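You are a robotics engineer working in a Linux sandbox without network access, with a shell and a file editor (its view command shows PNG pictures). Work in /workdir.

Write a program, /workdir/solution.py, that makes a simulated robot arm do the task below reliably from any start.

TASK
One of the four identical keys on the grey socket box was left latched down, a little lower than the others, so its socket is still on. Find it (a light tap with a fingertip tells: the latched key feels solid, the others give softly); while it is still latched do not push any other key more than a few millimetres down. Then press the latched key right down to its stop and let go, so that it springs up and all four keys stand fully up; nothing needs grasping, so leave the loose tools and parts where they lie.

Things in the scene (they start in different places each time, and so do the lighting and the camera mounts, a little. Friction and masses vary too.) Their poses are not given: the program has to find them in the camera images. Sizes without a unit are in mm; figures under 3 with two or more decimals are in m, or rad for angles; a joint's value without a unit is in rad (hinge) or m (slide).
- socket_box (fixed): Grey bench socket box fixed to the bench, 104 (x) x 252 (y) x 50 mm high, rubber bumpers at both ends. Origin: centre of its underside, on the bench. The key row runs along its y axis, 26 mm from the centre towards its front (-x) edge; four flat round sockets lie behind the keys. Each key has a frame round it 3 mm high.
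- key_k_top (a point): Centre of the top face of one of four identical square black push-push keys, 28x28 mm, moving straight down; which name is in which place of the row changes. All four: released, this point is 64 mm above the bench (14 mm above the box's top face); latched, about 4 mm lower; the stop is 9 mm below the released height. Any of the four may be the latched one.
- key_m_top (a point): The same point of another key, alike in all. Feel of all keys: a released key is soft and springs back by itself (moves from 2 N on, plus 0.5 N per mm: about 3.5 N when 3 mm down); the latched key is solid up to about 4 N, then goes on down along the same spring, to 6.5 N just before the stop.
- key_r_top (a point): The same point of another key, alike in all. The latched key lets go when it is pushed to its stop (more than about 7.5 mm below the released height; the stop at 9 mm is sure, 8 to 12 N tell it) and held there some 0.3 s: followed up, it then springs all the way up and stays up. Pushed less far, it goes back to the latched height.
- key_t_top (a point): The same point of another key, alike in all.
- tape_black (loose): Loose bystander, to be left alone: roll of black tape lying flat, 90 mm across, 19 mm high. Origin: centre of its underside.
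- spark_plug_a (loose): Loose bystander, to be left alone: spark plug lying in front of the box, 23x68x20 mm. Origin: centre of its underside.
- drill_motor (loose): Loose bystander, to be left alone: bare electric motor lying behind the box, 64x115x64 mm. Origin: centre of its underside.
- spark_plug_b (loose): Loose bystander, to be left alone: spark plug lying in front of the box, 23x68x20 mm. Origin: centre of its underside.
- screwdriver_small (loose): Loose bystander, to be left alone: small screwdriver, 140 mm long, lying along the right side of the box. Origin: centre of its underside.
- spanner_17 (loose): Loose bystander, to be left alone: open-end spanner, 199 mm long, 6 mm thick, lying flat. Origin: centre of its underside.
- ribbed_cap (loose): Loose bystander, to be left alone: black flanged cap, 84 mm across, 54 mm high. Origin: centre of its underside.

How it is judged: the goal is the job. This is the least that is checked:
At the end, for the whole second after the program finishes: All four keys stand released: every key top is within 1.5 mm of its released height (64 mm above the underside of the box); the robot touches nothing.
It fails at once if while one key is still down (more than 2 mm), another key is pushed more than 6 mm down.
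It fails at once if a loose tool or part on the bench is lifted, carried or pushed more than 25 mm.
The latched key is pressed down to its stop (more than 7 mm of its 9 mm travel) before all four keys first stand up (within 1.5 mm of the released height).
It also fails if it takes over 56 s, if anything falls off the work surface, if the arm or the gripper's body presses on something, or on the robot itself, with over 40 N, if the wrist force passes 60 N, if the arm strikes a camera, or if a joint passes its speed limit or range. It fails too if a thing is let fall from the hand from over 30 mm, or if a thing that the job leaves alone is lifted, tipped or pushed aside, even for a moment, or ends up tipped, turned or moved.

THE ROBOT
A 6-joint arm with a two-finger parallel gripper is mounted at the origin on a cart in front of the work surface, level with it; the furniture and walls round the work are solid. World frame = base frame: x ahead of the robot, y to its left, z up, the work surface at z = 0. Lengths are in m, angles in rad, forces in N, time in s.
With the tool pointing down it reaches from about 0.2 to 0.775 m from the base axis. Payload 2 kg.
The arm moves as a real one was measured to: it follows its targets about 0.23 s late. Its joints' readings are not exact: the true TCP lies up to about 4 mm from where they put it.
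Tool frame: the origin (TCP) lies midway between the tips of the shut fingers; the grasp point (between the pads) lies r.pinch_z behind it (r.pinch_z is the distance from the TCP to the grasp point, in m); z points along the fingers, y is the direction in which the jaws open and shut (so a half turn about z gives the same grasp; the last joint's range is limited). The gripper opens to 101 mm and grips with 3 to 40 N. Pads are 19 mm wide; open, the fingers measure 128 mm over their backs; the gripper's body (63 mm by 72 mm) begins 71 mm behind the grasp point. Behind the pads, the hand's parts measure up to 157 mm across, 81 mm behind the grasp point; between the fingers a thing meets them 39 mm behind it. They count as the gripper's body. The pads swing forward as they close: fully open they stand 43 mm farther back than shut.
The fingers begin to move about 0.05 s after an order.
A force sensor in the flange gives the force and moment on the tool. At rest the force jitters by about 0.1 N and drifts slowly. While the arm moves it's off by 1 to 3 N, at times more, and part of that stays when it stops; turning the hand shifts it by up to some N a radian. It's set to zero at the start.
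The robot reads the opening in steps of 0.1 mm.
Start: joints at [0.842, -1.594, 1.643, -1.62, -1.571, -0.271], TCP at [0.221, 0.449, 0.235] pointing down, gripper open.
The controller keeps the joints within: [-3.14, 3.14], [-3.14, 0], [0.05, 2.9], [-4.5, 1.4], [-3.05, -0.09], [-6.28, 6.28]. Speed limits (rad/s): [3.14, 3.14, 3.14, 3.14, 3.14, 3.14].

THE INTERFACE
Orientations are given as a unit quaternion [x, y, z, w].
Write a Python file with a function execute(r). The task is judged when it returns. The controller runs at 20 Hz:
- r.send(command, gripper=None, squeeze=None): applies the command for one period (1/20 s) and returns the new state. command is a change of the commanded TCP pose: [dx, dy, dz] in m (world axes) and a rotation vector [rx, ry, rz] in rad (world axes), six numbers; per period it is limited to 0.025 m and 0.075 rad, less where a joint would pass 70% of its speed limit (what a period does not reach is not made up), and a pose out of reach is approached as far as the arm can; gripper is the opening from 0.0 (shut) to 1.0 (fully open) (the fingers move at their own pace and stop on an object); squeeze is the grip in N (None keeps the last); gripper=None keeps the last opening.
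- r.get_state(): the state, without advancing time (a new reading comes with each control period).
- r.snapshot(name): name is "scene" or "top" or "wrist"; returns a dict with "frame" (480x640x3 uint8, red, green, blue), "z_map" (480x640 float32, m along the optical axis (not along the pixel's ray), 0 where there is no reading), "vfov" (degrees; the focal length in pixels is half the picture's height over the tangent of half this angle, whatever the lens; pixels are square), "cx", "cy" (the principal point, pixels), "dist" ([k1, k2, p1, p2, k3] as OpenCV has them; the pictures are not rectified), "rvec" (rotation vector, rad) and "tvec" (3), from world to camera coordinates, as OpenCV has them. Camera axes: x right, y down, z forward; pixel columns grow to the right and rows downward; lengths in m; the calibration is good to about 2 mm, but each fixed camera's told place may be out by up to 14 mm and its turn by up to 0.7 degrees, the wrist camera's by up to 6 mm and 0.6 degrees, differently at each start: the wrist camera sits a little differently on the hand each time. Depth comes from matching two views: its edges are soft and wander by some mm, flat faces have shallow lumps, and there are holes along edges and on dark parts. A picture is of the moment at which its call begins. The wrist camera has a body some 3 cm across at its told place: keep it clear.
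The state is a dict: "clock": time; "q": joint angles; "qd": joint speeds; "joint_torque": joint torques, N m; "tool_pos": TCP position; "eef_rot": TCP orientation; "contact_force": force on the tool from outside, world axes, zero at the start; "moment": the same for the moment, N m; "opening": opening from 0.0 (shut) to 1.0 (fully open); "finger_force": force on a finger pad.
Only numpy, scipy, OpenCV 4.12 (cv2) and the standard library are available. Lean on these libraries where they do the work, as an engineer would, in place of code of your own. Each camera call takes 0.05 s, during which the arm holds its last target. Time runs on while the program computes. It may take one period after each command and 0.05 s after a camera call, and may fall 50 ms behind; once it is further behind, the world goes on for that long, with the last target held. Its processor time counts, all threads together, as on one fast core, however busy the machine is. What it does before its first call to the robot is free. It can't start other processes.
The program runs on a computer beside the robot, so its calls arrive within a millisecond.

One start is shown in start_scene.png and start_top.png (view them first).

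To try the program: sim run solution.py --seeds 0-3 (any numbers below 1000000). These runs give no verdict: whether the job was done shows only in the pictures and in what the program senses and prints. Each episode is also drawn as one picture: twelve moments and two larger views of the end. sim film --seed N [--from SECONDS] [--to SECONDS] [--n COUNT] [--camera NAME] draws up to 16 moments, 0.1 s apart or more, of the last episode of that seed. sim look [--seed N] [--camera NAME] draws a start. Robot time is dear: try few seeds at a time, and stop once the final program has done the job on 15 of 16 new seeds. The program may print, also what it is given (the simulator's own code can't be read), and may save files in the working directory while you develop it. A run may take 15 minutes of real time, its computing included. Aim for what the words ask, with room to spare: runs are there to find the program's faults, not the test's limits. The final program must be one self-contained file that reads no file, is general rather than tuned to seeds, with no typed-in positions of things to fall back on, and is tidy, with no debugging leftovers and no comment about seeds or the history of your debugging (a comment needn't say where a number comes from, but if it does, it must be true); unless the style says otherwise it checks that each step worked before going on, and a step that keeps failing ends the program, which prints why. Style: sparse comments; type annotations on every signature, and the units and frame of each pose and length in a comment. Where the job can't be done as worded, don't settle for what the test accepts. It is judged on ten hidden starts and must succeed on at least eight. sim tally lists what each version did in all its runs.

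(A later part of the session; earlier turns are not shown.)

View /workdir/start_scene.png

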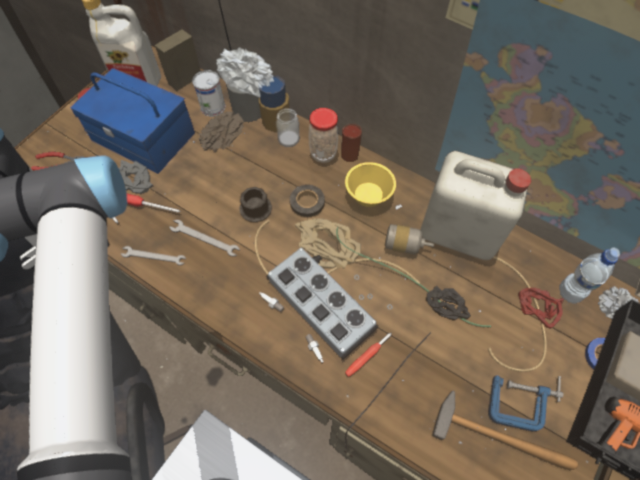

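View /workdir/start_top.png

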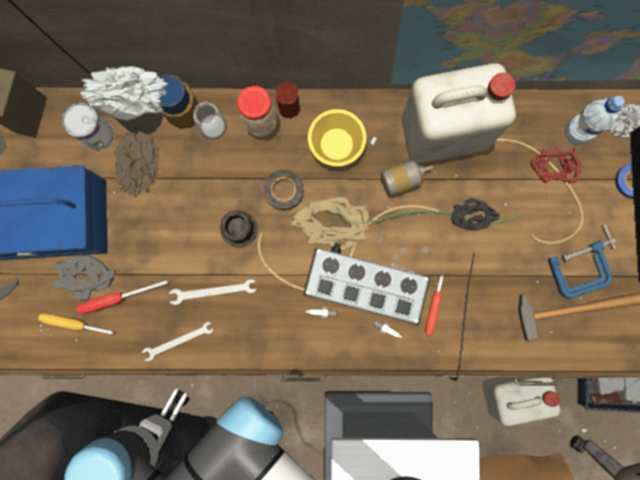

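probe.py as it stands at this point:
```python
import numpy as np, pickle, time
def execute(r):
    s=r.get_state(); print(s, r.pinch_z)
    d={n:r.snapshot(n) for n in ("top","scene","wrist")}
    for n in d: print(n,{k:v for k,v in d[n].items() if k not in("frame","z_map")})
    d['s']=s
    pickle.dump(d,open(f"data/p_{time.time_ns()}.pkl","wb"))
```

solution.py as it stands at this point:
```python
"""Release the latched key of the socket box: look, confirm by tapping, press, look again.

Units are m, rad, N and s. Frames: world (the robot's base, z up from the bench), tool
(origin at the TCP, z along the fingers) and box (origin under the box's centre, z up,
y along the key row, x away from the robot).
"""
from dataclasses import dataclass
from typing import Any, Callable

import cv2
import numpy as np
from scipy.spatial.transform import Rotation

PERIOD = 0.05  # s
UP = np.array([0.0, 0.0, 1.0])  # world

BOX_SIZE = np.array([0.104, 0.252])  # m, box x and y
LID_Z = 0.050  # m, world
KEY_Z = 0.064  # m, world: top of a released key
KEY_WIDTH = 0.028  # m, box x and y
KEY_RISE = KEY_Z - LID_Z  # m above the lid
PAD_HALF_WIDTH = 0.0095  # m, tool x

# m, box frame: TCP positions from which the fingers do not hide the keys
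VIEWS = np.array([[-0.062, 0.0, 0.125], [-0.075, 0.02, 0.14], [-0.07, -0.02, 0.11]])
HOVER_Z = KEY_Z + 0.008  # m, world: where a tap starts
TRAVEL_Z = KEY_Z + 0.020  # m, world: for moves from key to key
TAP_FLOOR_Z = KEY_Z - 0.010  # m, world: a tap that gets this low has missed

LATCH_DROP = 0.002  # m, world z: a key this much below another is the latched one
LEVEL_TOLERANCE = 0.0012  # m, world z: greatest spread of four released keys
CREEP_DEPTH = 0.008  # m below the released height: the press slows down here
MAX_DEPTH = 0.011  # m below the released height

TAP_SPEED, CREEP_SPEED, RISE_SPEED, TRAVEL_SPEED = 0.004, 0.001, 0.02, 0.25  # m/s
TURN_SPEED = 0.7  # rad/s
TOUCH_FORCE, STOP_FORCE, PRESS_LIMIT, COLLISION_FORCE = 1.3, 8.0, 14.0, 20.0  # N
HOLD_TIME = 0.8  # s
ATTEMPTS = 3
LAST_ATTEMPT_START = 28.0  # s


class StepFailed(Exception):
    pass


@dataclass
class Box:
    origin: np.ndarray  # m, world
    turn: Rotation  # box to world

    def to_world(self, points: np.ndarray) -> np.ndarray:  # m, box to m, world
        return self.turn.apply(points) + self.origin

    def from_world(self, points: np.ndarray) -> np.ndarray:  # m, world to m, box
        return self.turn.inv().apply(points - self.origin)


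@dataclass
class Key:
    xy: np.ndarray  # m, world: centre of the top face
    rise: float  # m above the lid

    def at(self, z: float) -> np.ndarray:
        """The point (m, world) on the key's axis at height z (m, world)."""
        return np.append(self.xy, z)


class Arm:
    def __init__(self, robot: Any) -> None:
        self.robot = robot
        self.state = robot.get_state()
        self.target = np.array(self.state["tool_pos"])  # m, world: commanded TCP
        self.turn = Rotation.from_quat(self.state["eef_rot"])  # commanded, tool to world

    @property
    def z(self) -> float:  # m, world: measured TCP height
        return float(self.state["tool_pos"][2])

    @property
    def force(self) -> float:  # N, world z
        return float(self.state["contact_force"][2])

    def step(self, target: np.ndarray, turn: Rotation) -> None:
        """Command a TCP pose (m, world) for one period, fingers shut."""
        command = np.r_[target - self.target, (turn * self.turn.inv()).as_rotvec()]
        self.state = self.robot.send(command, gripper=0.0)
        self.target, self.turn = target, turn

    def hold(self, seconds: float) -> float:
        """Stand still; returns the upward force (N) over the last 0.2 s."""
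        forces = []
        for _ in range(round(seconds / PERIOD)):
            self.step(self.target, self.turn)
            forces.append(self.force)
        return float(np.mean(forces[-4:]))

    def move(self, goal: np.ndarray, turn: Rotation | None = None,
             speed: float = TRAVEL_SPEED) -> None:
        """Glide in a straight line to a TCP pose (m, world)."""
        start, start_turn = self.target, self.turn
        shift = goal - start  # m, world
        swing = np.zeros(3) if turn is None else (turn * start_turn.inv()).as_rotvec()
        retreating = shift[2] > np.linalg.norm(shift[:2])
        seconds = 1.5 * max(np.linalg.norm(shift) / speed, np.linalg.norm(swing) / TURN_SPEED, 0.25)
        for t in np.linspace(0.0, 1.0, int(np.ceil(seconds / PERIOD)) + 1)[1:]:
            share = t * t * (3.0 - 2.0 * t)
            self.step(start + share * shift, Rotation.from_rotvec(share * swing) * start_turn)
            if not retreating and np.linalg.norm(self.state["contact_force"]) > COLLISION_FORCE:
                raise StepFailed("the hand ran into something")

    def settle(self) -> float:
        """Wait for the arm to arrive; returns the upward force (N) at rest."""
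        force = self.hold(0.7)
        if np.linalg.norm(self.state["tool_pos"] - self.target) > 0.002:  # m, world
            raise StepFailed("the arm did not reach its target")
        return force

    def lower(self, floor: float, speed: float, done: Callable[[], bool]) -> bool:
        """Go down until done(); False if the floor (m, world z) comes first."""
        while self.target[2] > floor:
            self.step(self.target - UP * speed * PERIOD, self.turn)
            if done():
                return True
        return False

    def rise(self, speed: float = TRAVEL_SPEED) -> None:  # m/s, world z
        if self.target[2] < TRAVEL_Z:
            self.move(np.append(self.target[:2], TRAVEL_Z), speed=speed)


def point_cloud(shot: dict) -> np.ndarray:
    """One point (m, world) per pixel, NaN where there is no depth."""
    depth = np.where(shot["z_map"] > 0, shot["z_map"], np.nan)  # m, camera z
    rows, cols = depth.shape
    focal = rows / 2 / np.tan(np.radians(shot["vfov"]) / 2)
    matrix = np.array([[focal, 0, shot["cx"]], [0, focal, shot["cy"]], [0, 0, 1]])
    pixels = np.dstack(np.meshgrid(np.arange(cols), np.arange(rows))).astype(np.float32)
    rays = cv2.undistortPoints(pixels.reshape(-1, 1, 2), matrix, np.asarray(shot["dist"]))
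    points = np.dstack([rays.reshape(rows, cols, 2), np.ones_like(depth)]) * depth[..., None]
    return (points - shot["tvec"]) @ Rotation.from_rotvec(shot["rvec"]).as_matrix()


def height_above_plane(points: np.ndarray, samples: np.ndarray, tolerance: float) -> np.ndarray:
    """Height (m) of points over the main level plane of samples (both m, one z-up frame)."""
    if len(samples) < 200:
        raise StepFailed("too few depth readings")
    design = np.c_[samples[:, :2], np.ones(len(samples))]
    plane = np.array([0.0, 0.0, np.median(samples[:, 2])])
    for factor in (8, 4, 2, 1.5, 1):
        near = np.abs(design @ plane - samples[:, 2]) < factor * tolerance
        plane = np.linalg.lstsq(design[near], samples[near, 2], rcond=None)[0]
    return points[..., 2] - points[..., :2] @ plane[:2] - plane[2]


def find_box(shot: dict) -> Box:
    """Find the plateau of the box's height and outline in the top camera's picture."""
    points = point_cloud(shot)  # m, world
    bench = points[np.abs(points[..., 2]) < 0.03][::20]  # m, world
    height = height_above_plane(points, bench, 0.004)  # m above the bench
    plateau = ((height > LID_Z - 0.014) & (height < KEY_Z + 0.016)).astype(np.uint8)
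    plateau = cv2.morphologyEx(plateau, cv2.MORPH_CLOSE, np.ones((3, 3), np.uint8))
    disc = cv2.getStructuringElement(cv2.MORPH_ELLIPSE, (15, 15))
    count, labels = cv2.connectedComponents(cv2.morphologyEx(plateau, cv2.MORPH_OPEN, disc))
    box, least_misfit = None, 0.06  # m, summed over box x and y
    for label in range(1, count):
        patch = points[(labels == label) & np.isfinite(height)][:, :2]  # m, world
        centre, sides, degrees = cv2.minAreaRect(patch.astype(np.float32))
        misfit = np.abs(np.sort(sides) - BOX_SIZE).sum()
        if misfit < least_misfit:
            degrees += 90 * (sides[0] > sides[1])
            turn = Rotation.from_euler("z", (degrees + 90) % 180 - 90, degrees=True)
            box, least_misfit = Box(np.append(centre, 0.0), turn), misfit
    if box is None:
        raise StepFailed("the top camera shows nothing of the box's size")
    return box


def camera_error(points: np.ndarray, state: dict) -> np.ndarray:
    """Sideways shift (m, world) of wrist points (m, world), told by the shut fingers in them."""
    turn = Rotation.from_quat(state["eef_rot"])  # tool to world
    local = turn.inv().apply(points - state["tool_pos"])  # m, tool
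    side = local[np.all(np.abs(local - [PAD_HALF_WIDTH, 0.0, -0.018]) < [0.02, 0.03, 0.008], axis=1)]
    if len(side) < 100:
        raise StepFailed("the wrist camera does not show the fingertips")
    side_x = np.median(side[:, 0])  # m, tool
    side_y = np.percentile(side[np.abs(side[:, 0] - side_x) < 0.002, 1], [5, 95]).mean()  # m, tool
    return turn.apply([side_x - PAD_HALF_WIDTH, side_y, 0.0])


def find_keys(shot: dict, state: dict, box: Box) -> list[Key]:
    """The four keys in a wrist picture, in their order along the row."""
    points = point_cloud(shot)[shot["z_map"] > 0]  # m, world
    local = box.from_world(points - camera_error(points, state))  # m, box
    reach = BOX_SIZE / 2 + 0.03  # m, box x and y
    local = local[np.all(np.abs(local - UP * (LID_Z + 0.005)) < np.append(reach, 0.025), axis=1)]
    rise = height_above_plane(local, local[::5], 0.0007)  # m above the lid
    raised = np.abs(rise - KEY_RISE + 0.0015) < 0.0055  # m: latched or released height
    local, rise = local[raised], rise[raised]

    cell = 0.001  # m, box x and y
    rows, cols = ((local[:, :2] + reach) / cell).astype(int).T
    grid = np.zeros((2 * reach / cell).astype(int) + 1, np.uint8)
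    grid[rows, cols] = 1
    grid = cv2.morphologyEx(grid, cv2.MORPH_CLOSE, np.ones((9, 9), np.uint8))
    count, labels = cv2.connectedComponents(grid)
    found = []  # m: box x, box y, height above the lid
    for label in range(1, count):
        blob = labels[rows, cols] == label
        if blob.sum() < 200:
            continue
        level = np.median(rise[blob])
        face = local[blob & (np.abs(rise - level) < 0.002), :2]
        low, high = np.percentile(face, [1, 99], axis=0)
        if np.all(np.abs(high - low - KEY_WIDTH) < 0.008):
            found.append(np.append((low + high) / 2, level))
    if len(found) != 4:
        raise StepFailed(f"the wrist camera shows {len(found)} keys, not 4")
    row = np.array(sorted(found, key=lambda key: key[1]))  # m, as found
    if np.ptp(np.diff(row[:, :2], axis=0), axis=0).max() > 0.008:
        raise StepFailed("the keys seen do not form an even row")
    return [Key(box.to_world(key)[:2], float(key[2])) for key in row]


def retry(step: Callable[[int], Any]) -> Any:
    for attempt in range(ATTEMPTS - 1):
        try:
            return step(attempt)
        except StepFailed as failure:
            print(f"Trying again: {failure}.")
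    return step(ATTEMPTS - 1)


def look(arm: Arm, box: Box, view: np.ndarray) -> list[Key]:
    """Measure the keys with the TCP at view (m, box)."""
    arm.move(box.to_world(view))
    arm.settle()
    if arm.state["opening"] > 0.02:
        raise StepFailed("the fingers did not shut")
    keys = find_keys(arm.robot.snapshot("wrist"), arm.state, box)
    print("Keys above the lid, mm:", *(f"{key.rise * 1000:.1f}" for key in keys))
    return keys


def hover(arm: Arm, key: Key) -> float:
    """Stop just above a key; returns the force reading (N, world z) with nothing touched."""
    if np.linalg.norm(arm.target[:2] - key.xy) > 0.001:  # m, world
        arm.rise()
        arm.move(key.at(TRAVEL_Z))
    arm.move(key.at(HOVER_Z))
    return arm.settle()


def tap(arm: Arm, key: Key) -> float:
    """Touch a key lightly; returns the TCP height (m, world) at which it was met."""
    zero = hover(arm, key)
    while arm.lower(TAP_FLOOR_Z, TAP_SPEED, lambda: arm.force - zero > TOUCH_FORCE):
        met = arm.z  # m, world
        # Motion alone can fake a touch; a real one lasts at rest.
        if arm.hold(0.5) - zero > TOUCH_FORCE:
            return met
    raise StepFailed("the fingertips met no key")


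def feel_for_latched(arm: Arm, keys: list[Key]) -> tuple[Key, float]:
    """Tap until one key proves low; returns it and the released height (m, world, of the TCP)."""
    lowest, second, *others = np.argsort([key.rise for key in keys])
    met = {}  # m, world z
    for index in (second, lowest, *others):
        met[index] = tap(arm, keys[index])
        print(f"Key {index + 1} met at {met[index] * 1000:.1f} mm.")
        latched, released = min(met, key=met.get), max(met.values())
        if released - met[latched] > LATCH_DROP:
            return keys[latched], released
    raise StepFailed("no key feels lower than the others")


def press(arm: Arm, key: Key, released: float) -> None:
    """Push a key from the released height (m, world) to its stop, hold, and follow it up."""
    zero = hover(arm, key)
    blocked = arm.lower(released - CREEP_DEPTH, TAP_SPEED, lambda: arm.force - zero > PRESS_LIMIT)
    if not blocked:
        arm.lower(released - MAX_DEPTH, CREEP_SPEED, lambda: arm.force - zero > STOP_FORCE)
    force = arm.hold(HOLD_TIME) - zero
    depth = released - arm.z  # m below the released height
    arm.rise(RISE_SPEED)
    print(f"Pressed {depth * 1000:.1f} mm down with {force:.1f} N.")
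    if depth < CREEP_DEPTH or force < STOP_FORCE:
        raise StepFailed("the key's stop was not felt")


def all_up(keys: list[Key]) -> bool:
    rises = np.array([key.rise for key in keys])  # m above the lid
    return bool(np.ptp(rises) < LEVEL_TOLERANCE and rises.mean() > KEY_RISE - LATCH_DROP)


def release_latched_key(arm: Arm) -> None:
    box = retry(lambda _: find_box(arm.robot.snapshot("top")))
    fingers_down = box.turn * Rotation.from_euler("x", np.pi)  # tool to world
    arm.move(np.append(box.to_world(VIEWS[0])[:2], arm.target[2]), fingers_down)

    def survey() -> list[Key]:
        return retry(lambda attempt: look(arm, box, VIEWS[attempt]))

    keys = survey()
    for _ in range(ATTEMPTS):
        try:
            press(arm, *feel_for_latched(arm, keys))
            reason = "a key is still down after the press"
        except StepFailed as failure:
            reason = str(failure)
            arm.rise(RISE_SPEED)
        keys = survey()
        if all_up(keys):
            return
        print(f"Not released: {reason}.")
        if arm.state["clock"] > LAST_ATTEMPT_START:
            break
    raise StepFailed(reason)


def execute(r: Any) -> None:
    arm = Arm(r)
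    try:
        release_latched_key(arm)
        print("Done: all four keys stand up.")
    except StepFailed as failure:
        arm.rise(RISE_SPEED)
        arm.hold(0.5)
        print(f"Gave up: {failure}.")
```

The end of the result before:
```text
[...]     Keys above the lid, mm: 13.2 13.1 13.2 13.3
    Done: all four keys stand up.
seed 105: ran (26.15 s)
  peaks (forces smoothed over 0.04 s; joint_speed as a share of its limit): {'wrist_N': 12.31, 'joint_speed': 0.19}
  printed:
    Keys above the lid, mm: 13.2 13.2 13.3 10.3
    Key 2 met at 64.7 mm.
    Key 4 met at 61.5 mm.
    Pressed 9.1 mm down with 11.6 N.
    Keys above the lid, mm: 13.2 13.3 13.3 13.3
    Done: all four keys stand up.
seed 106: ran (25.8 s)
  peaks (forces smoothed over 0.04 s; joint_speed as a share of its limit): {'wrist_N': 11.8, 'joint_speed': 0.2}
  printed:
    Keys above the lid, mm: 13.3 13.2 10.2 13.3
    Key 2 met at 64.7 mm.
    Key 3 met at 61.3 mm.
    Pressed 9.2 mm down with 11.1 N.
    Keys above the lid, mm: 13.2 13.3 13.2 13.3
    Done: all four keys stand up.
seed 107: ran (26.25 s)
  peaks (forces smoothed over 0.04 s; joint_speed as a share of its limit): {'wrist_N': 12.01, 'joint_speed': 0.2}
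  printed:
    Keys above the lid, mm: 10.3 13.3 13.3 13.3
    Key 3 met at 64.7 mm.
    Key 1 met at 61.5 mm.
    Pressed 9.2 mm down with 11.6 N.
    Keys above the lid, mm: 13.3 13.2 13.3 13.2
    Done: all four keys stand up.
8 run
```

```bash
cd /workdir; sim run solution.py --seeds 108-115 | grep -v drawn; sim tally; python - <<'E'
import cv2,glob,numpy as np
ims=[cv2.imread(sorted(glob.glob(f'pics/film_*_{s}.png'))[-1])[675:] for s in range(100,116)]
ims=[cv2.resize(i,None,fx=.55,fy=.55,interpolation=cv2.INTER_AREA) for i in ims]
ims+=[ims[0]*0]*2
cv2.imwrite('a.png',np.vstack([np.hstack(ims[i:i+3]) for i in range(0,18,3)]))
E
```

View /workdir/a.png

```text
seed 108: ran (25.95 s)
  peaks (forces smoothed over 0.04 s; joint_speed as a share of its limit): {'wrist_N': 11.58, 'joint_speed': 0.19}
  printed:
    Keys above the lid, mm: 13.2 13.3 13.0 10.3
    Key 3 met at 64.7 mm.
    Key 4 met at 61.3 mm.
    Pressed 9.2 mm down with 11.0 N.
    Keys above the lid, mm: 13.3 13.3 13.2 13.4
    Done: all four keys stand up.
seed 109: ran (26.0 s)
  peaks (forces smoothed over 0.04 s; joint_speed as a share of its limit): {'wrist_N': 11.8, 'joint_speed': 0.19}
  printed:
    Keys above the lid, mm: 13.1 13.3 13.1 10.2
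    Key 3 met at 64.7 mm.
    Key 4 met at 61.3 mm.
    Pressed 9.2 mm down with 11.1 N.
    Keys above the lid, mm: 13.1 13.3 13.2 13.2
    Done: all four keys stand up.
seed 110: ran (26.4 s)
  peaks (forces smoothed over 0.04 s; joint_speed as a share of its limit): {'wrist_N': 12.56, 'joint_speed': 0.2}
  printed:
    Keys above the lid, mm: 13.5 13.3 13.4 10.3
    Key 2 met at 64.7 mm.
    Key 4 met at 61.3 mm.
    Pressed 9.2 mm down with 11.7 N.
    Keys above the lid, mm: 13.5 13.4 13.5 13.3
    Done: all four keys stand up.
seed 111: ran (26.5 s)
  peaks (forces smoothed over 0.04 s; joint_speed as a share of its limit): {'wrist_N': 12.12, 'joint_speed': 0.22}
  printed:
    Keys above the lid, mm: 10.3 13.3 13.3 13.3
    Key 3 met at 64.9 mm.
    Key 1 met at 61.5 mm.
    Pressed 9.3 mm down with 11.7 N.
    Keys above the lid, mm: 13.2 13.4 13.3 13.3
    Done: all four keys stand up.
seed 112: ran (25.5 s)
  peaks (forces smoothed over 0.04 s; joint_speed as a share of its limit): {'wrist_N': 12.29, 'joint_speed': 0.19}
  printed:
    Keys above the lid, mm: 13.1 10.2 13.0 13.2
    Key 3 met at 64.7 mm.
    Key 2 met at 61.5 mm.
    Pressed 9.1 mm down with 11.6 N.
    Keys above the lid, mm: 13.1 13.2 13.0 13.3
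    Done: all four keys stand up.
seed 113: ran (25.95 s)
  peaks (forces smoothed over 0.04 s; joint_speed as a share of its limit): {'wrist_N': 12.34, 'joint_speed': 0.21}
  printed:
    Keys above the lid, mm: 13.2 10.3 13.3 13.4
    Key 1 met at 64.7 mm.
    Key 2 met at 61.5 mm.
    Pressed 9.0 mm down with 11.6 N.
    Keys above the lid, mm: 13.2 13.3 13.3 13.3
    Done: all four keys stand up.
seed 114: ran (27.3 s)
  peaks (forces smoothed over 0.04 s; joint_speed as a share of its limit): {'wrist_N': 11.82, 'joint_speed': 0.21}
  printed:
    Keys above the lid, mm: 10.2 13.3 13.5 13.2
    Key 4 met at 64.7 mm.
    Key 1 met at 61.3 mm.
    Pressed 9.2 mm down with 11.4 N.
    Keys above the lid, mm: 13.2 13.4 13.4 13.2
    Done: all four keys stand up.
seed 115: ran (26.6 s)
  peaks (forces smoothed over 0.04 s; joint_speed as a share of its limit): {'wrist_N': 11.35, 'joint_speed': 0.2}
  printed:
    Keys above the lid, mm: 13.3 13.3 13.4 10.3
    Key 1 met at 64.7 mm.
    Key 4 met at 61.5 mm.
    Pressed 9.1 mm down with 11.0 N.
    Keys above the lid, mm: 13.2 13.3 13.3 13.3
    Done: all four keys stand up.
8 run
version 1, probe.py: 4 runs, on seeds 0-3; peak wrist force 0 N, highest fall 0 mm, largest shift of a thing to be left alone 0 mm
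version 2, run2.py: 2 runs, on seeds 1-2; peak wrist force 1 N, highest fall 0 mm, largest shift of a thing to be left alone 0 mm
version 3, run3.py: 1 runs, on seeds 4; peak wrist force 26 N, highest fall 6 mm, largest shift of a thing to be left alone 37 mm
version 4, solution.py: 3 runs, on seeds 5-7; peak wrist force 12 N, highest fall 6 mm, largest shift of a thing to be left alone 36 mm
version 5, solution.py as it stands: 16 runs, on seeds 100-115; peak wrist force 13 N, highest fall 6 mm, largest shift of a thing to be left alone 37 mm
```

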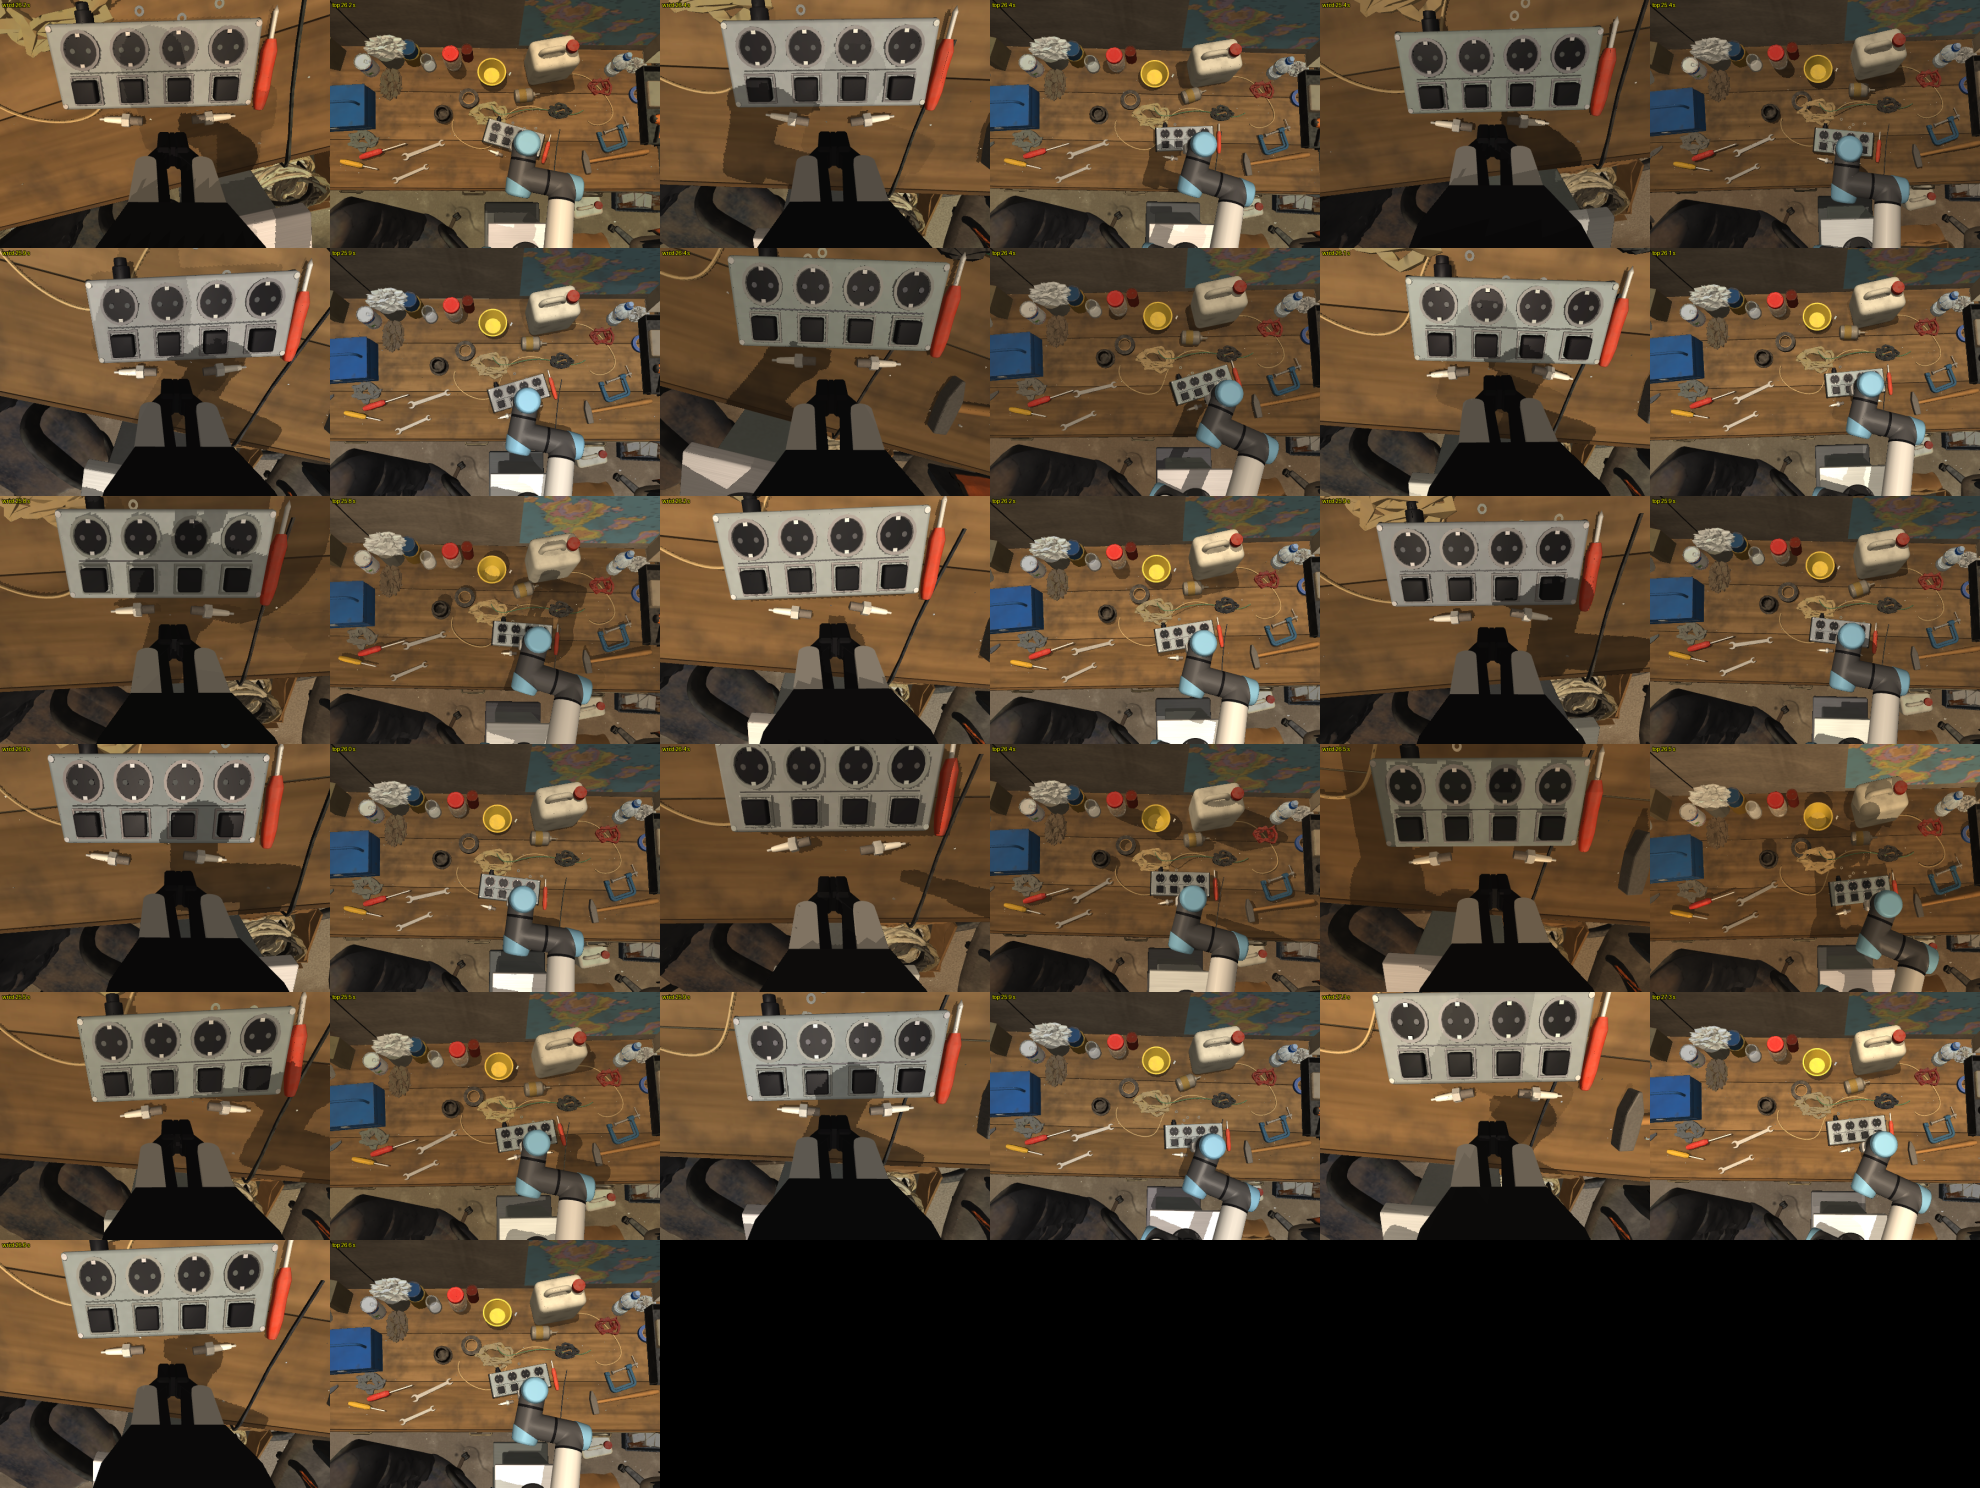

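```bash
cd /workdir; sim film --seed 4 --n 2 --camera top; sim film --seed 4 --n 16 --camera wrist;  sim film --seed 4 --n 2 --camera scene; ls -t pics | head -4; python - <<'E'
import cv2,glob,pickle,numpy as np
for f in glob.glob('pics/part*_4.png'): print(f,cv2.imread(f).shape)
d=pickle.load(open(glob.glob('data/r_*')[0],'rb'))
a,b=[w[0]['frame'][...,::-1] for w in d['w']]
cv2.imwrite('a.png',np.hstack([a,b,cv2.convertScaleAbs(cv2.absdiff(a,b),alpha=4)]))
E
```

View /workdir/a.png

```text
picture: /workdir/pics/part_1_4.png
picture: /workdir/pics/part_2_4.png
picture: /workdir/pics/part_3_4.png
part_3_4.png
part_2_4.png
part_1_4.png
film_26_115.png
pics/part_1_4.png (450, 1200, 3)
pics/part_3_4.png (450, 1200, 3)
pics/part_2_4.png (900, 1200, 3)
```

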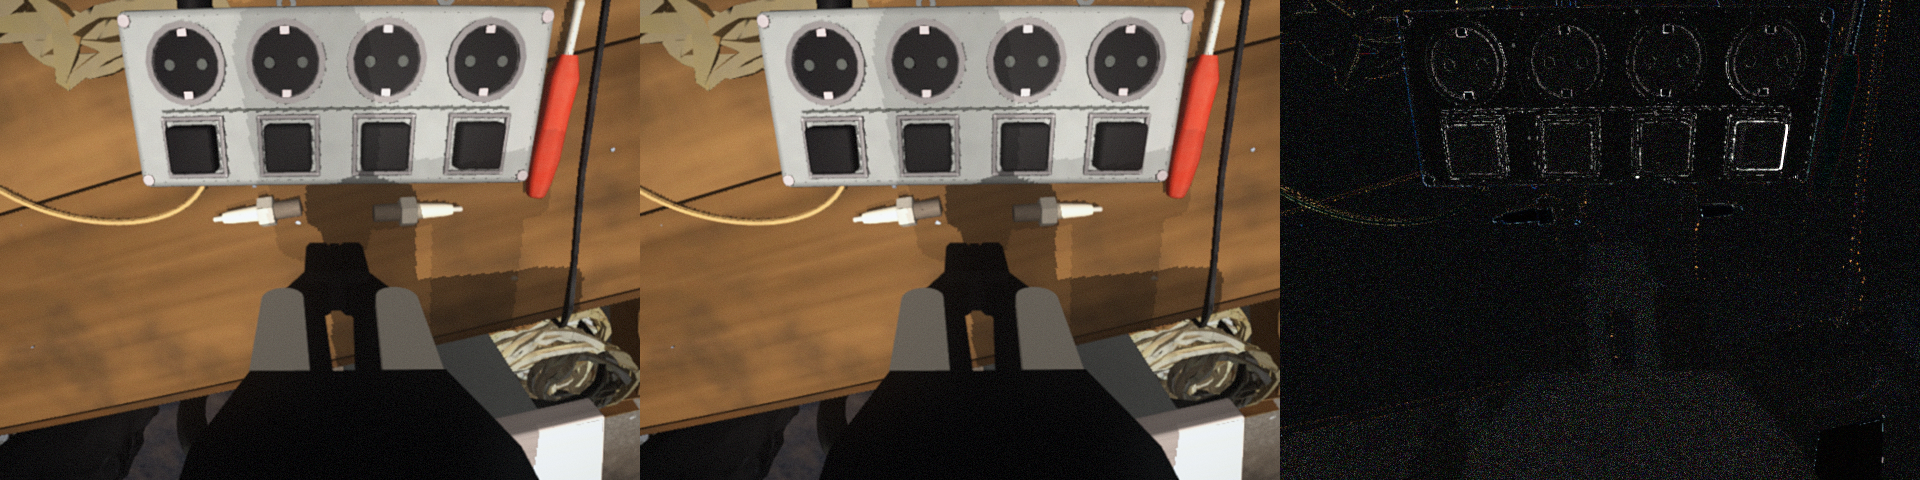

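```bash
cd /workdir; python - <<'E'
import cv2,numpy as np
rows=[]
for f in('pics/part_1_4.png','pics/part_3_4.png'):
    i=cv2.imread(f); a,b=i[:,:600],i[:,600:]
    rows.append(np.hstack([a,b,cv2.convertScaleAbs(cv2.absdiff(a,b),alpha=5)]))
cv2.imwrite('a.png',np.vstack(rows))
E
```

View /workdir/a.png

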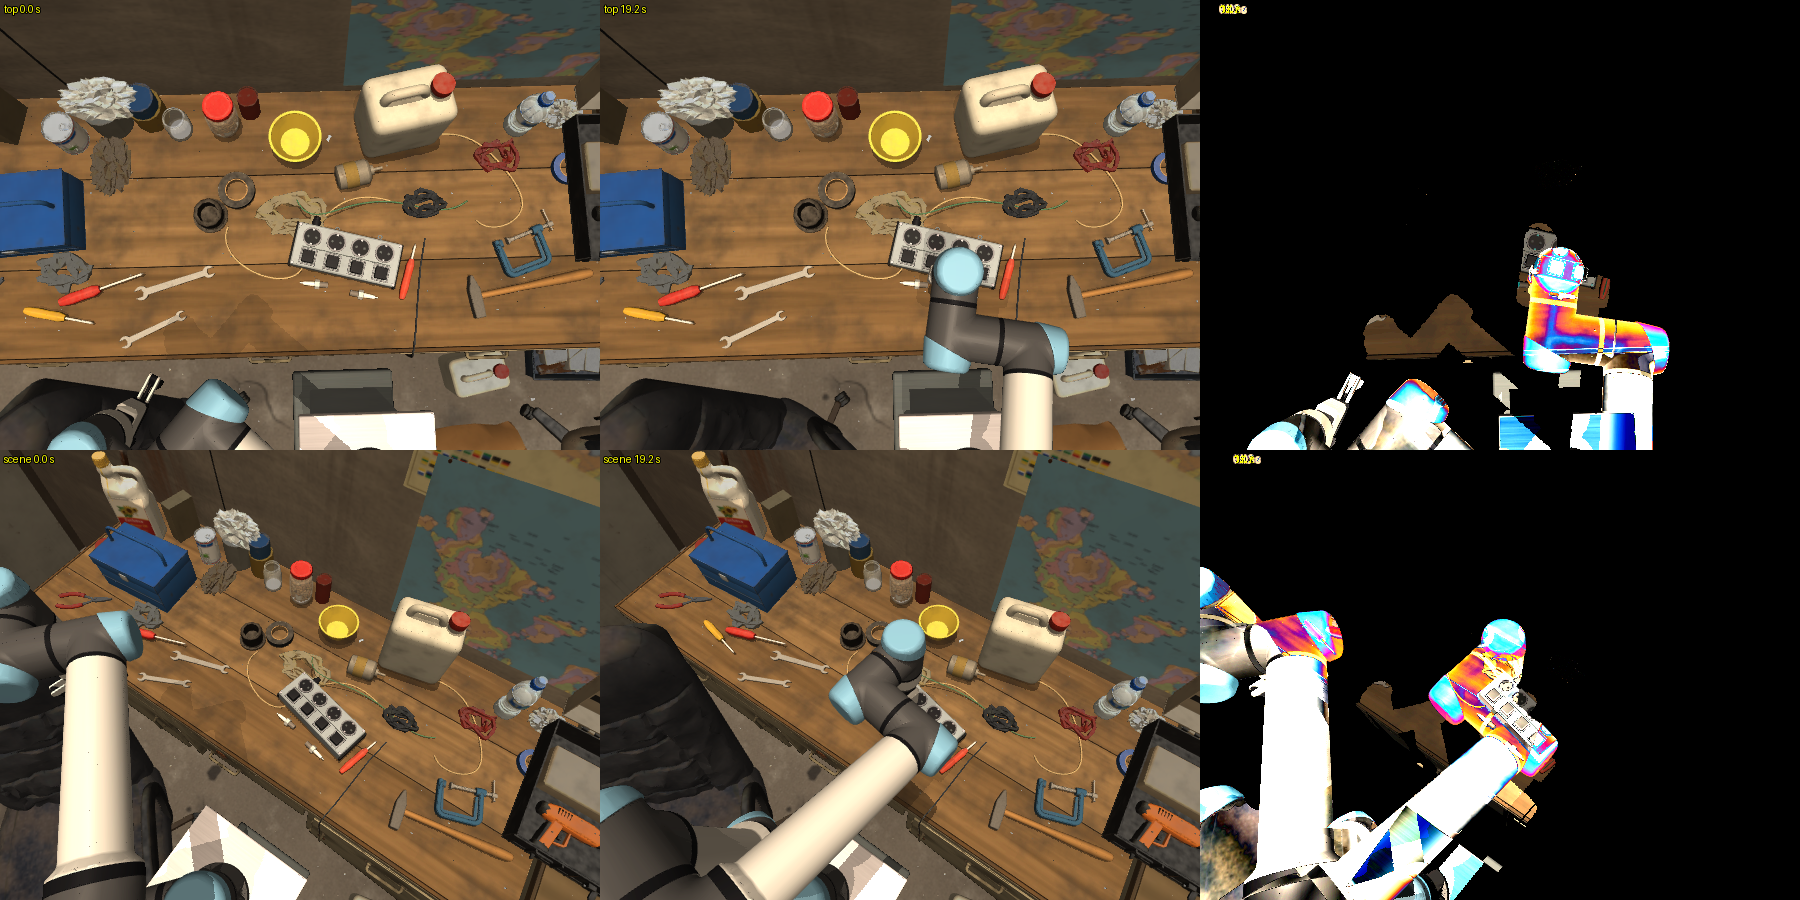

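```bash
cd /workdir; python - <<'E'
s=open('solution.py').read()
head=s[:s.index("def release_latched_key")]
body='''
def execute(r):
    arm=Arm(r); box=find_box(r.snapshot("top"))
    arm.move(np.append(box.to_world(VIEWS[0])[:2], arm.target[2]), box.turn*Rotation.from_euler("x",np.pi))
    keys=look(arm,box,VIEWS[0]); key,rel=feel_for_latched(arm,keys)
    %s
    arm.rise(RISE_SPEED); look(arm,box,VIEWS[0])
'''
open('ctl_tap.py','w').write(head+body%"arm.hold(6)")
open('ctl_partial.py','w').write(head+body%"arm.lower(rel-0.0063,TAP_SPEED,lambda:False); print(arm.hold(1.0),rel-arm.z)")
E
sim run ctl_tap.py --seeds 4; sim run ctl_partial.py --seeds 4; sim tally | tail -2
sim film --seed 110 --n 16 --camera top
```

```text
seed 4: ran (25.25 s)
  peaks (forces smoothed over 0.04 s; joint_speed as a share of its limit): {'wrist_N': 3.12, 'joint_speed': 0.18}
  printed:
    Keys above the lid, mm: 10.2 13.4 13.4 13.4
    Key 4 met at 64.5 mm.
    Key 1 met at 61.5 mm.
    Keys above the lid, mm: 10.1 13.2 13.4 13.2
seed 4 drawn, picture: /workdir/pics/film_27_4.png
1 run
seed 4: ran (21.0 s)
  peaks (forces smoothed over 0.04 s; joint_speed as a share of its limit): {'wrist_N': 5.19, 'joint_speed': 0.18}
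  printed:
    Keys above the lid, mm: 10.2 13.4 13.4 13.4
    Key 4 met at 64.5 mm.
    Key 1 met at 61.5 mm.
    5.326020519759737 0.006106998433864315
    Keys above the lid, mm: 13.4 13.3 13.5 13.4
seed 4 drawn, picture: /workdir/pics/film_28_4.png
1 run
version 6, ctl_tap.py: 1 runs, on seeds 4; peak wrist force 3 N, highest fall 0 mm, largest shift of a thing to be left alone 0 mm
version 7, ctl_partial.py: 1 runs, on seeds 4; peak wrist force 5 N, highest fall 3 mm, largest shift of a thing to be left alone 37 mm
picture: /workdir/pics/part_4_110.png
```

```bash
cd /workdir; python - <<'E'
s=open('solution.py').read()
a=s.index("def hover("); b=s.index("def all_up(")
s=s[:a]+'''def tap(arm: Arm, key: Key) -> Touch:
    """Come down lightly on a key and stay on it."""
    arm.rise()
    arm.move(key.at(TRAVEL_Z))
    arm.move(key.at(HOVER_Z))
    zero = arm.settle()
    while arm.lower(TAP_FLOOR_Z, TAP_SPEED, lambda: arm.force - zero > TOUCH_FORCE):
        met = arm.z  # m, world
        # Motion alone can fake a touch; a real one lasts at rest.
        if arm.hold(0.5) - zero > TOUCH_FORCE:
            print(f"Met a key at {met * 1000:.1f} mm.")
            return Touch(key, met, zero)
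    raise StepFailed("the fingertips met no key")


def feel_for_latched(arm: Arm, keys: list[Key]) -> tuple[Touch, float]:
    """Tap until a key proves low and stay on it; also returns the released height (m, world)."""
    lowest, second, *others = sorted(keys, key=lambda key: key.rise)
    touches = []
    for key in (second, lowest, *others):
        touches.append(tap(arm, key))
        low = min(touches, key=lambda touch: touch.z)
        released = max(touch.z for touch in touches)  # m, world
        if released - low.z > LATCH_DROP:
            return (low if low.key is key else tap(arm, low.key)), released
    raise StepFailed("no key feels lower than the others")


def press(arm: Arm, touch: Touch, released: float) -> None:
    """Push the touched key on to its stop, hold, and follow it up; released is in m, world z."""
    def load() -> float:  # N, world z
        return arm.force - touch.zero

    blocked = arm.lower(released - CREEP_DEPTH, TAP_SPEED, lambda: load() > PRESS_LIMIT)
    if not blocked:
        arm.lower(released - MAX_DEPTH, CREEP_SPEED, lambda: load() > STOP_FORCE)
    force = arm.hold(HOLD_TIME) - touch.zero
    depth = released - arm.z  # m below the released height
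    arm.rise(RISE_SPEED)
    print(f"Pressed {depth * 1000:.1f} mm down with {force:.1f} N.")
    if depth < CREEP_DEPTH or force < STOP_FORCE:
        raise StepFailed("the key's stop was not felt")


'''+s[b:]
s=s.replace('''class Arm:
''','''@dataclass
class Touch:
    key: Key
    z: float  # m, world: TCP height at which the key was met
    zero: float  # N, world z: force reading just before, with nothing touched


class Arm:
''').replace("= 0.004, 0.001,","= 0.003, 0.001,")
open('solution.py','w').write(s)
E
sim run solution.py --seeds 200-203 | grep -v drawn
```

View /workdir/pics/part_4_110.png

```text
seed 200: ran (24.15 s)
  peaks (forces smoothed over 0.04 s; joint_speed as a share of its limit): {'wrist_N': 13.2, 'joint_speed': 0.21}
  printed:
    Keys above the lid, mm: 13.3 10.2 13.3 13.2
    Met a key at 64.7 mm.
    Met a key at 61.5 mm.
    Pressed 9.1 mm down with 12.0 N.
    Keys above the lid, mm: 13.3 13.4 13.3 13.3
    Done: all four keys stand up.
seed 201: ran (23.65 s)
  peaks (forces smoothed over 0.04 s; joint_speed as a share of its limit): {'wrist_N': 12.86, 'joint_speed': 0.19}
  printed:
    Keys above the lid, mm: 13.3 13.2 10.2 13.3
    Met a key at 64.6 mm.
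    Met a key at 61.3 mm.
    Pressed 9.1 mm down with 11.4 N.
    Keys above the lid, mm: 13.3 13.1 13.1 13.2
    Done: all four keys stand up.
seed 202: ran (23.8 s)
  peaks (forces smoothed over 0.04 s; joint_speed as a share of its limit): {'wrist_N': 13.41, 'joint_speed': 0.2}
  printed:
    Keys above the lid, mm: 13.3 13.3 10.2 13.2
    Met a key at 64.8 mm.
    Met a key at 61.6 mm.
    Pressed 9.1 mm down with 12.2 N.
    Keys above the lid, mm: 13.4 13.3 13.3 13.3
    Done: all four keys stand up.
seed 203: ran (23.15 s)
  peaks (forces smoothed over 0.04 s; joint_speed as a share of its limit): {'wrist_N': 12.58, 'joint_speed': 0.19}
  printed:
    Keys above the lid, mm: 13.1 13.1 10.1 13.3
    Met a key at 64.7 mm.
    Met a key at 61.5 mm.
    Pressed 9.2 mm down with 11.7 N.
    Keys above the lid, mm: 13.0 13.0 13.1 13.3
    Done: all four keys stand up.
4 run
```

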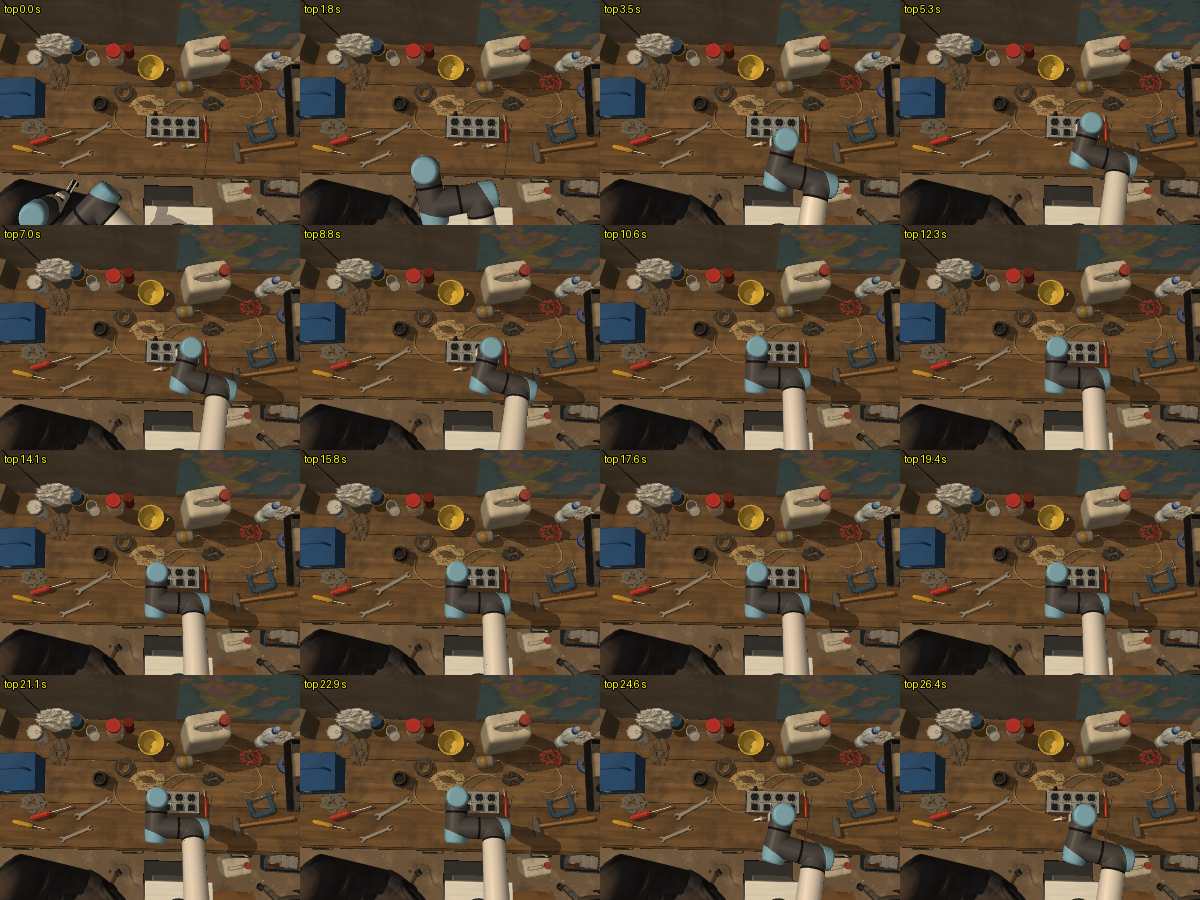

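```bash
cd /workdir; sim run solution.py --seeds 204-215 | grep -v drawn | tr -s ' \n' ' ' | sed 's/seed /\nseed /g; s/peaks ([^)]*)://g'; echo; sim tally | tail -1; python - <<'E'
import cv2,glob,numpy as np
ims=[cv2.imread(sorted(glob.glob(f'pics/film_*_{s}.png'))[-1])[675:,:600] for s in range(200,216)]
ims=[cv2.resize(i,None,fx=.7,fy=.7,interpolation=cv2.INTER_AREA) for i in ims]
cv2.imwrite('a.png',np.vstack([np.hstack(ims[i:i+4]) for i in range(0,16,4)]))
E
rm -rf data base.py probe*.py run?.py an.py ctl_*.py __pycache__; ls
```

View /workdir/a.png

```text

seed 204: ran (23.8 s)  {'wrist_N': 12.12, 'joint_speed': 0.18} printed: Keys above the lid, mm: 13.3 13.2 13.1 10.1 Met a key at 64.7 mm. Met a key at 61.3 mm. Pressed 9.2 mm down with 10.9 N. Keys above the lid, mm: 13.3 13.2 13.1 13.2 Done: all four keys stand up. 
seed 205: ran (24.05 s)  {'wrist_N': 12.46, 'joint_speed': 0.2} printed: Keys above the lid, mm: 13.3 13.2 13.2 10.2 Met a key at 64.7 mm. Met a key at 61.4 mm. Pressed 9.2 mm down with 11.6 N. Keys above the lid, mm: 13.3 13.3 13.2 13.3 Done: all four keys stand up. 
seed 206: ran (23.9 s)  {'wrist_N': 11.9, 'joint_speed': 0.2} printed: Keys above the lid, mm: 13.1 10.2 13.2 13.3 Met a key at 64.7 mm. Met a key at 61.3 mm. Pressed 9.2 mm down with 11.3 N. Keys above the lid, mm: 13.2 13.3 13.2 13.3 Done: all four keys stand up. 
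seed 207: ran (24.05 s)  {'wrist_N': 13.18, 'joint_speed': 0.18} printed: Keys above the lid, mm: 13.3 10.4 13.2 13.2 Met a key at 64.6 mm. Met a key at 61.3 mm. Pressed 9.0 mm down with 11.6 N. Keys above the lid, mm: 13.4 13.5 13.2 13.2 Done: all four keys stand up. 
seed 208: ran (23.75 s)  {'wrist_N': 12.84, 'joint_speed': 0.18} printed: Keys above the lid, mm: 13.3 13.2 13.1 10.2 Met a key at 64.6 mm. Met a key at 61.3 mm. Pressed 9.2 mm down with 11.6 N. Keys above the lid, mm: 13.2 13.3 13.1 13.2 Done: all four keys stand up. 
seed 209: ran (24.15 s)  {'wrist_N': 11.82, 'joint_speed': 0.18} printed: Keys above the lid, mm: 13.4 13.3 13.2 10.3 Met a key at 64.7 mm. Met a key at 61.4 mm. Pressed 9.2 mm down with 10.8 N. Keys above the lid, mm: 13.4 13.3 13.3 13.3 Done: all four keys stand up. 
seed 210: ran (23.7 s)  {'wrist_N': 13.07, 'joint_speed': 0.19} printed: Keys above the lid, mm: 13.4 10.1 13.1 13.2 Met a key at 64.7 mm. Met a key at 61.4 mm. Pressed 9.2 mm down with 11.8 N. Keys above the lid, mm: 13.2 13.0 13.1 13.1 Done: all four keys stand up. 
seed 211: ran (23.9 s)  {'wrist_N': 13.21, 'joint_speed': 0.21} printed: Keys above the lid, mm: 13.3 13.3 10.2 13.2 Met a key at 64.7 mm. Met a key at 61.6 mm. Pressed 9.1 mm down with 12.0 N. Keys above the lid, mm: 13.2 13.4 13.2 13.1 Done: all four keys stand up. 
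seed 212: ran (24.0 s)  {'wrist_N': 12.59, 'joint_speed': 0.2} printed: Keys above the lid, mm: 13.2 13.2 10.3 13.1 Met a key at 64.8 mm. Met a key at 61.6 mm. Pressed 9.1 mm down with 11.7 N. Keys above the lid, mm: 13.2 13.2 13.2 13.2 Done: all four keys stand up. 
seed 213: ran (24.7 s)  {'wrist_N': 12.68, 'joint_speed': 0.19} printed: Keys above the lid, mm: 13.1 13.2 13.3 10.2 Met a key at 64.7 mm. Met a key at 61.3 mm. Pressed 9.3 mm down with 11.6 N. Keys above the lid, mm: 13.1 13.3 13.3 13.2 Done: all four keys stand up. 
seed 214: ran (24.3 s)  {'wrist_N': 11.86, 'joint_speed': 0.21} printed: Keys above the lid, mm: 13.2 13.3 13.1 10.1 Met a key at 64.7 mm. Met a key at 61.4 mm. Pressed 9.2 mm down with 10.9 N. Keys above the lid, mm: 13.3 13.3 13.3 13.2 Done: all four keys stand up. 
seed 215: ran (24.45 s)  {'wrist_N': 12.1, 'joint_speed': 0.2} printed: Keys above the lid, mm: 13.2 10.3 13.3 13.3 Met a key at 64.6 mm. Met a key at 61.4 mm. Pressed 9.1 mm down with 11.0 N. Keys above the lid, mm: 13.3 13.2 13.2 13.2 Done: all four keys stand up. 12 run 
version 8, solution.py as it stands: 16 runs, on seeds 200-215; peak wrist force 13 N, highest fall 6 mm, largest shift of a thing to be left alone 37 mm
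a.png
pics
solution.py
start_scene.png
start_top.png
```

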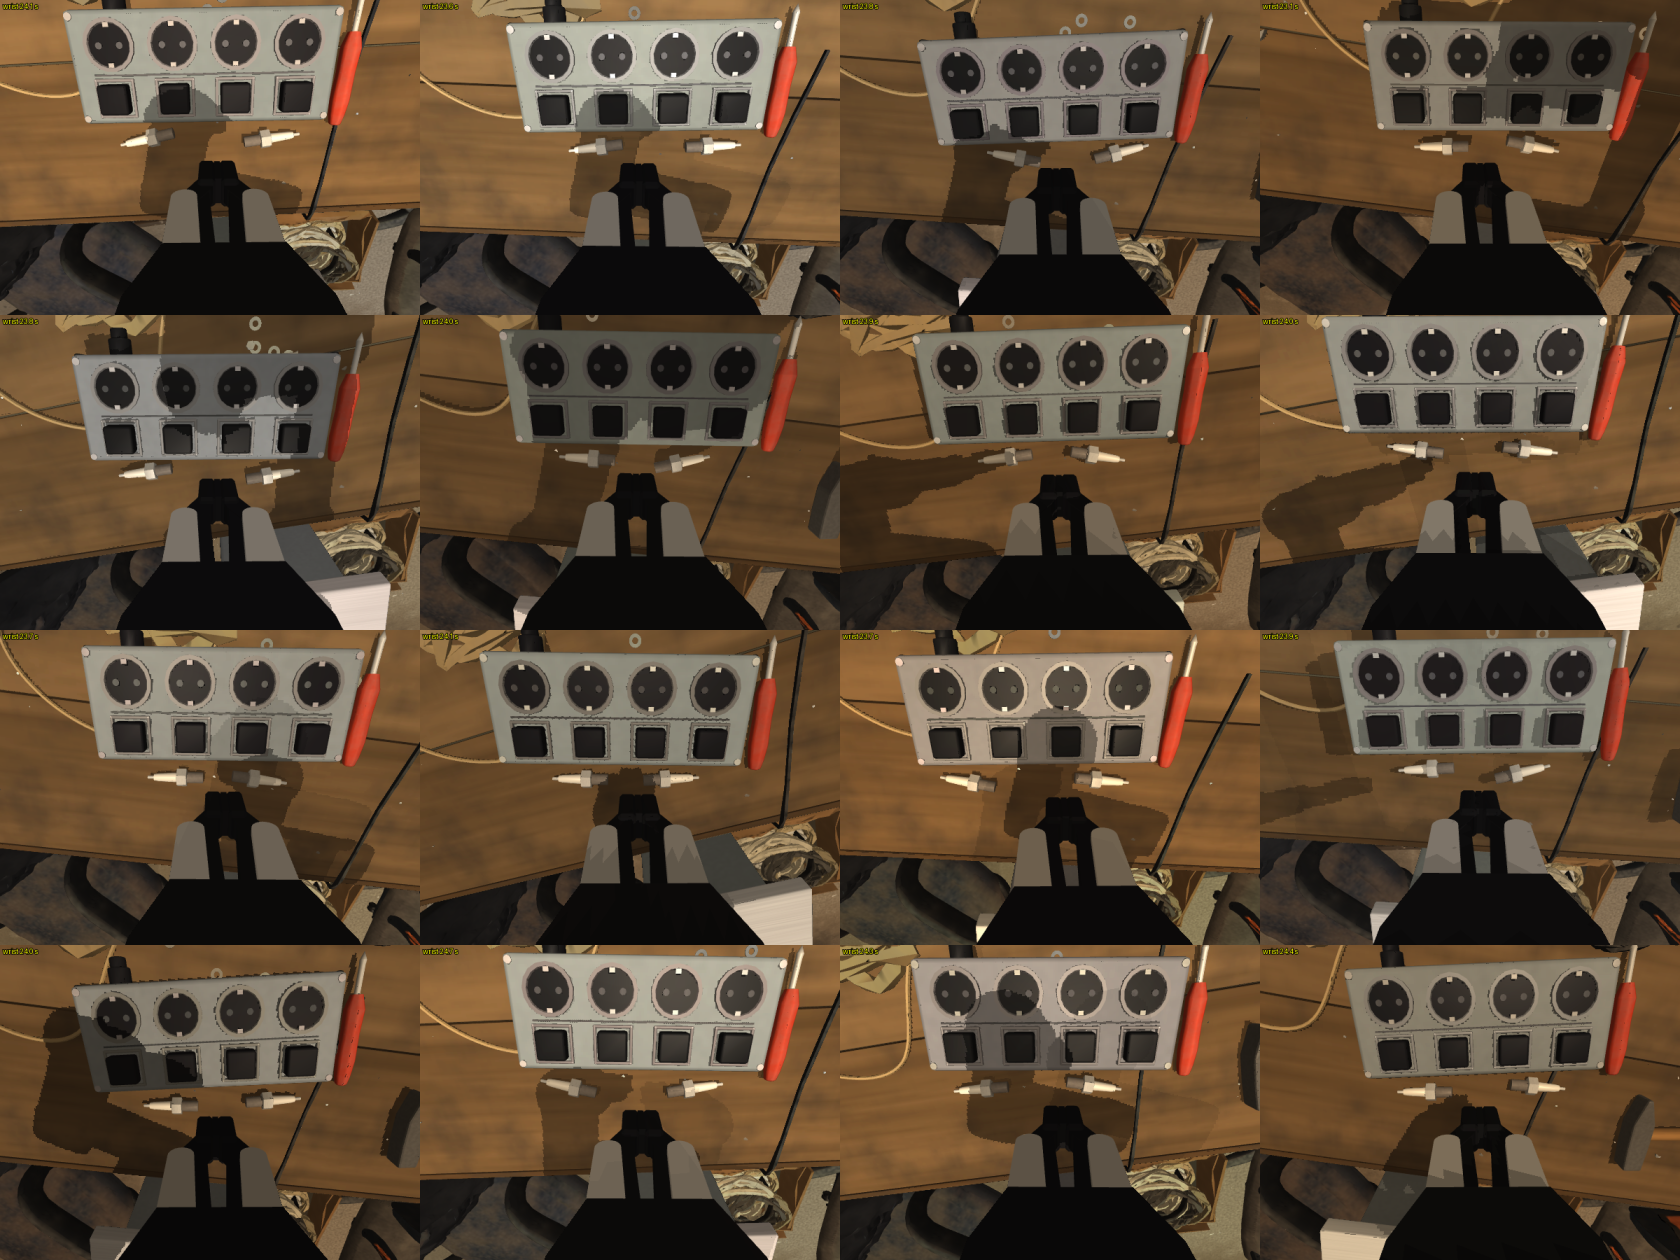

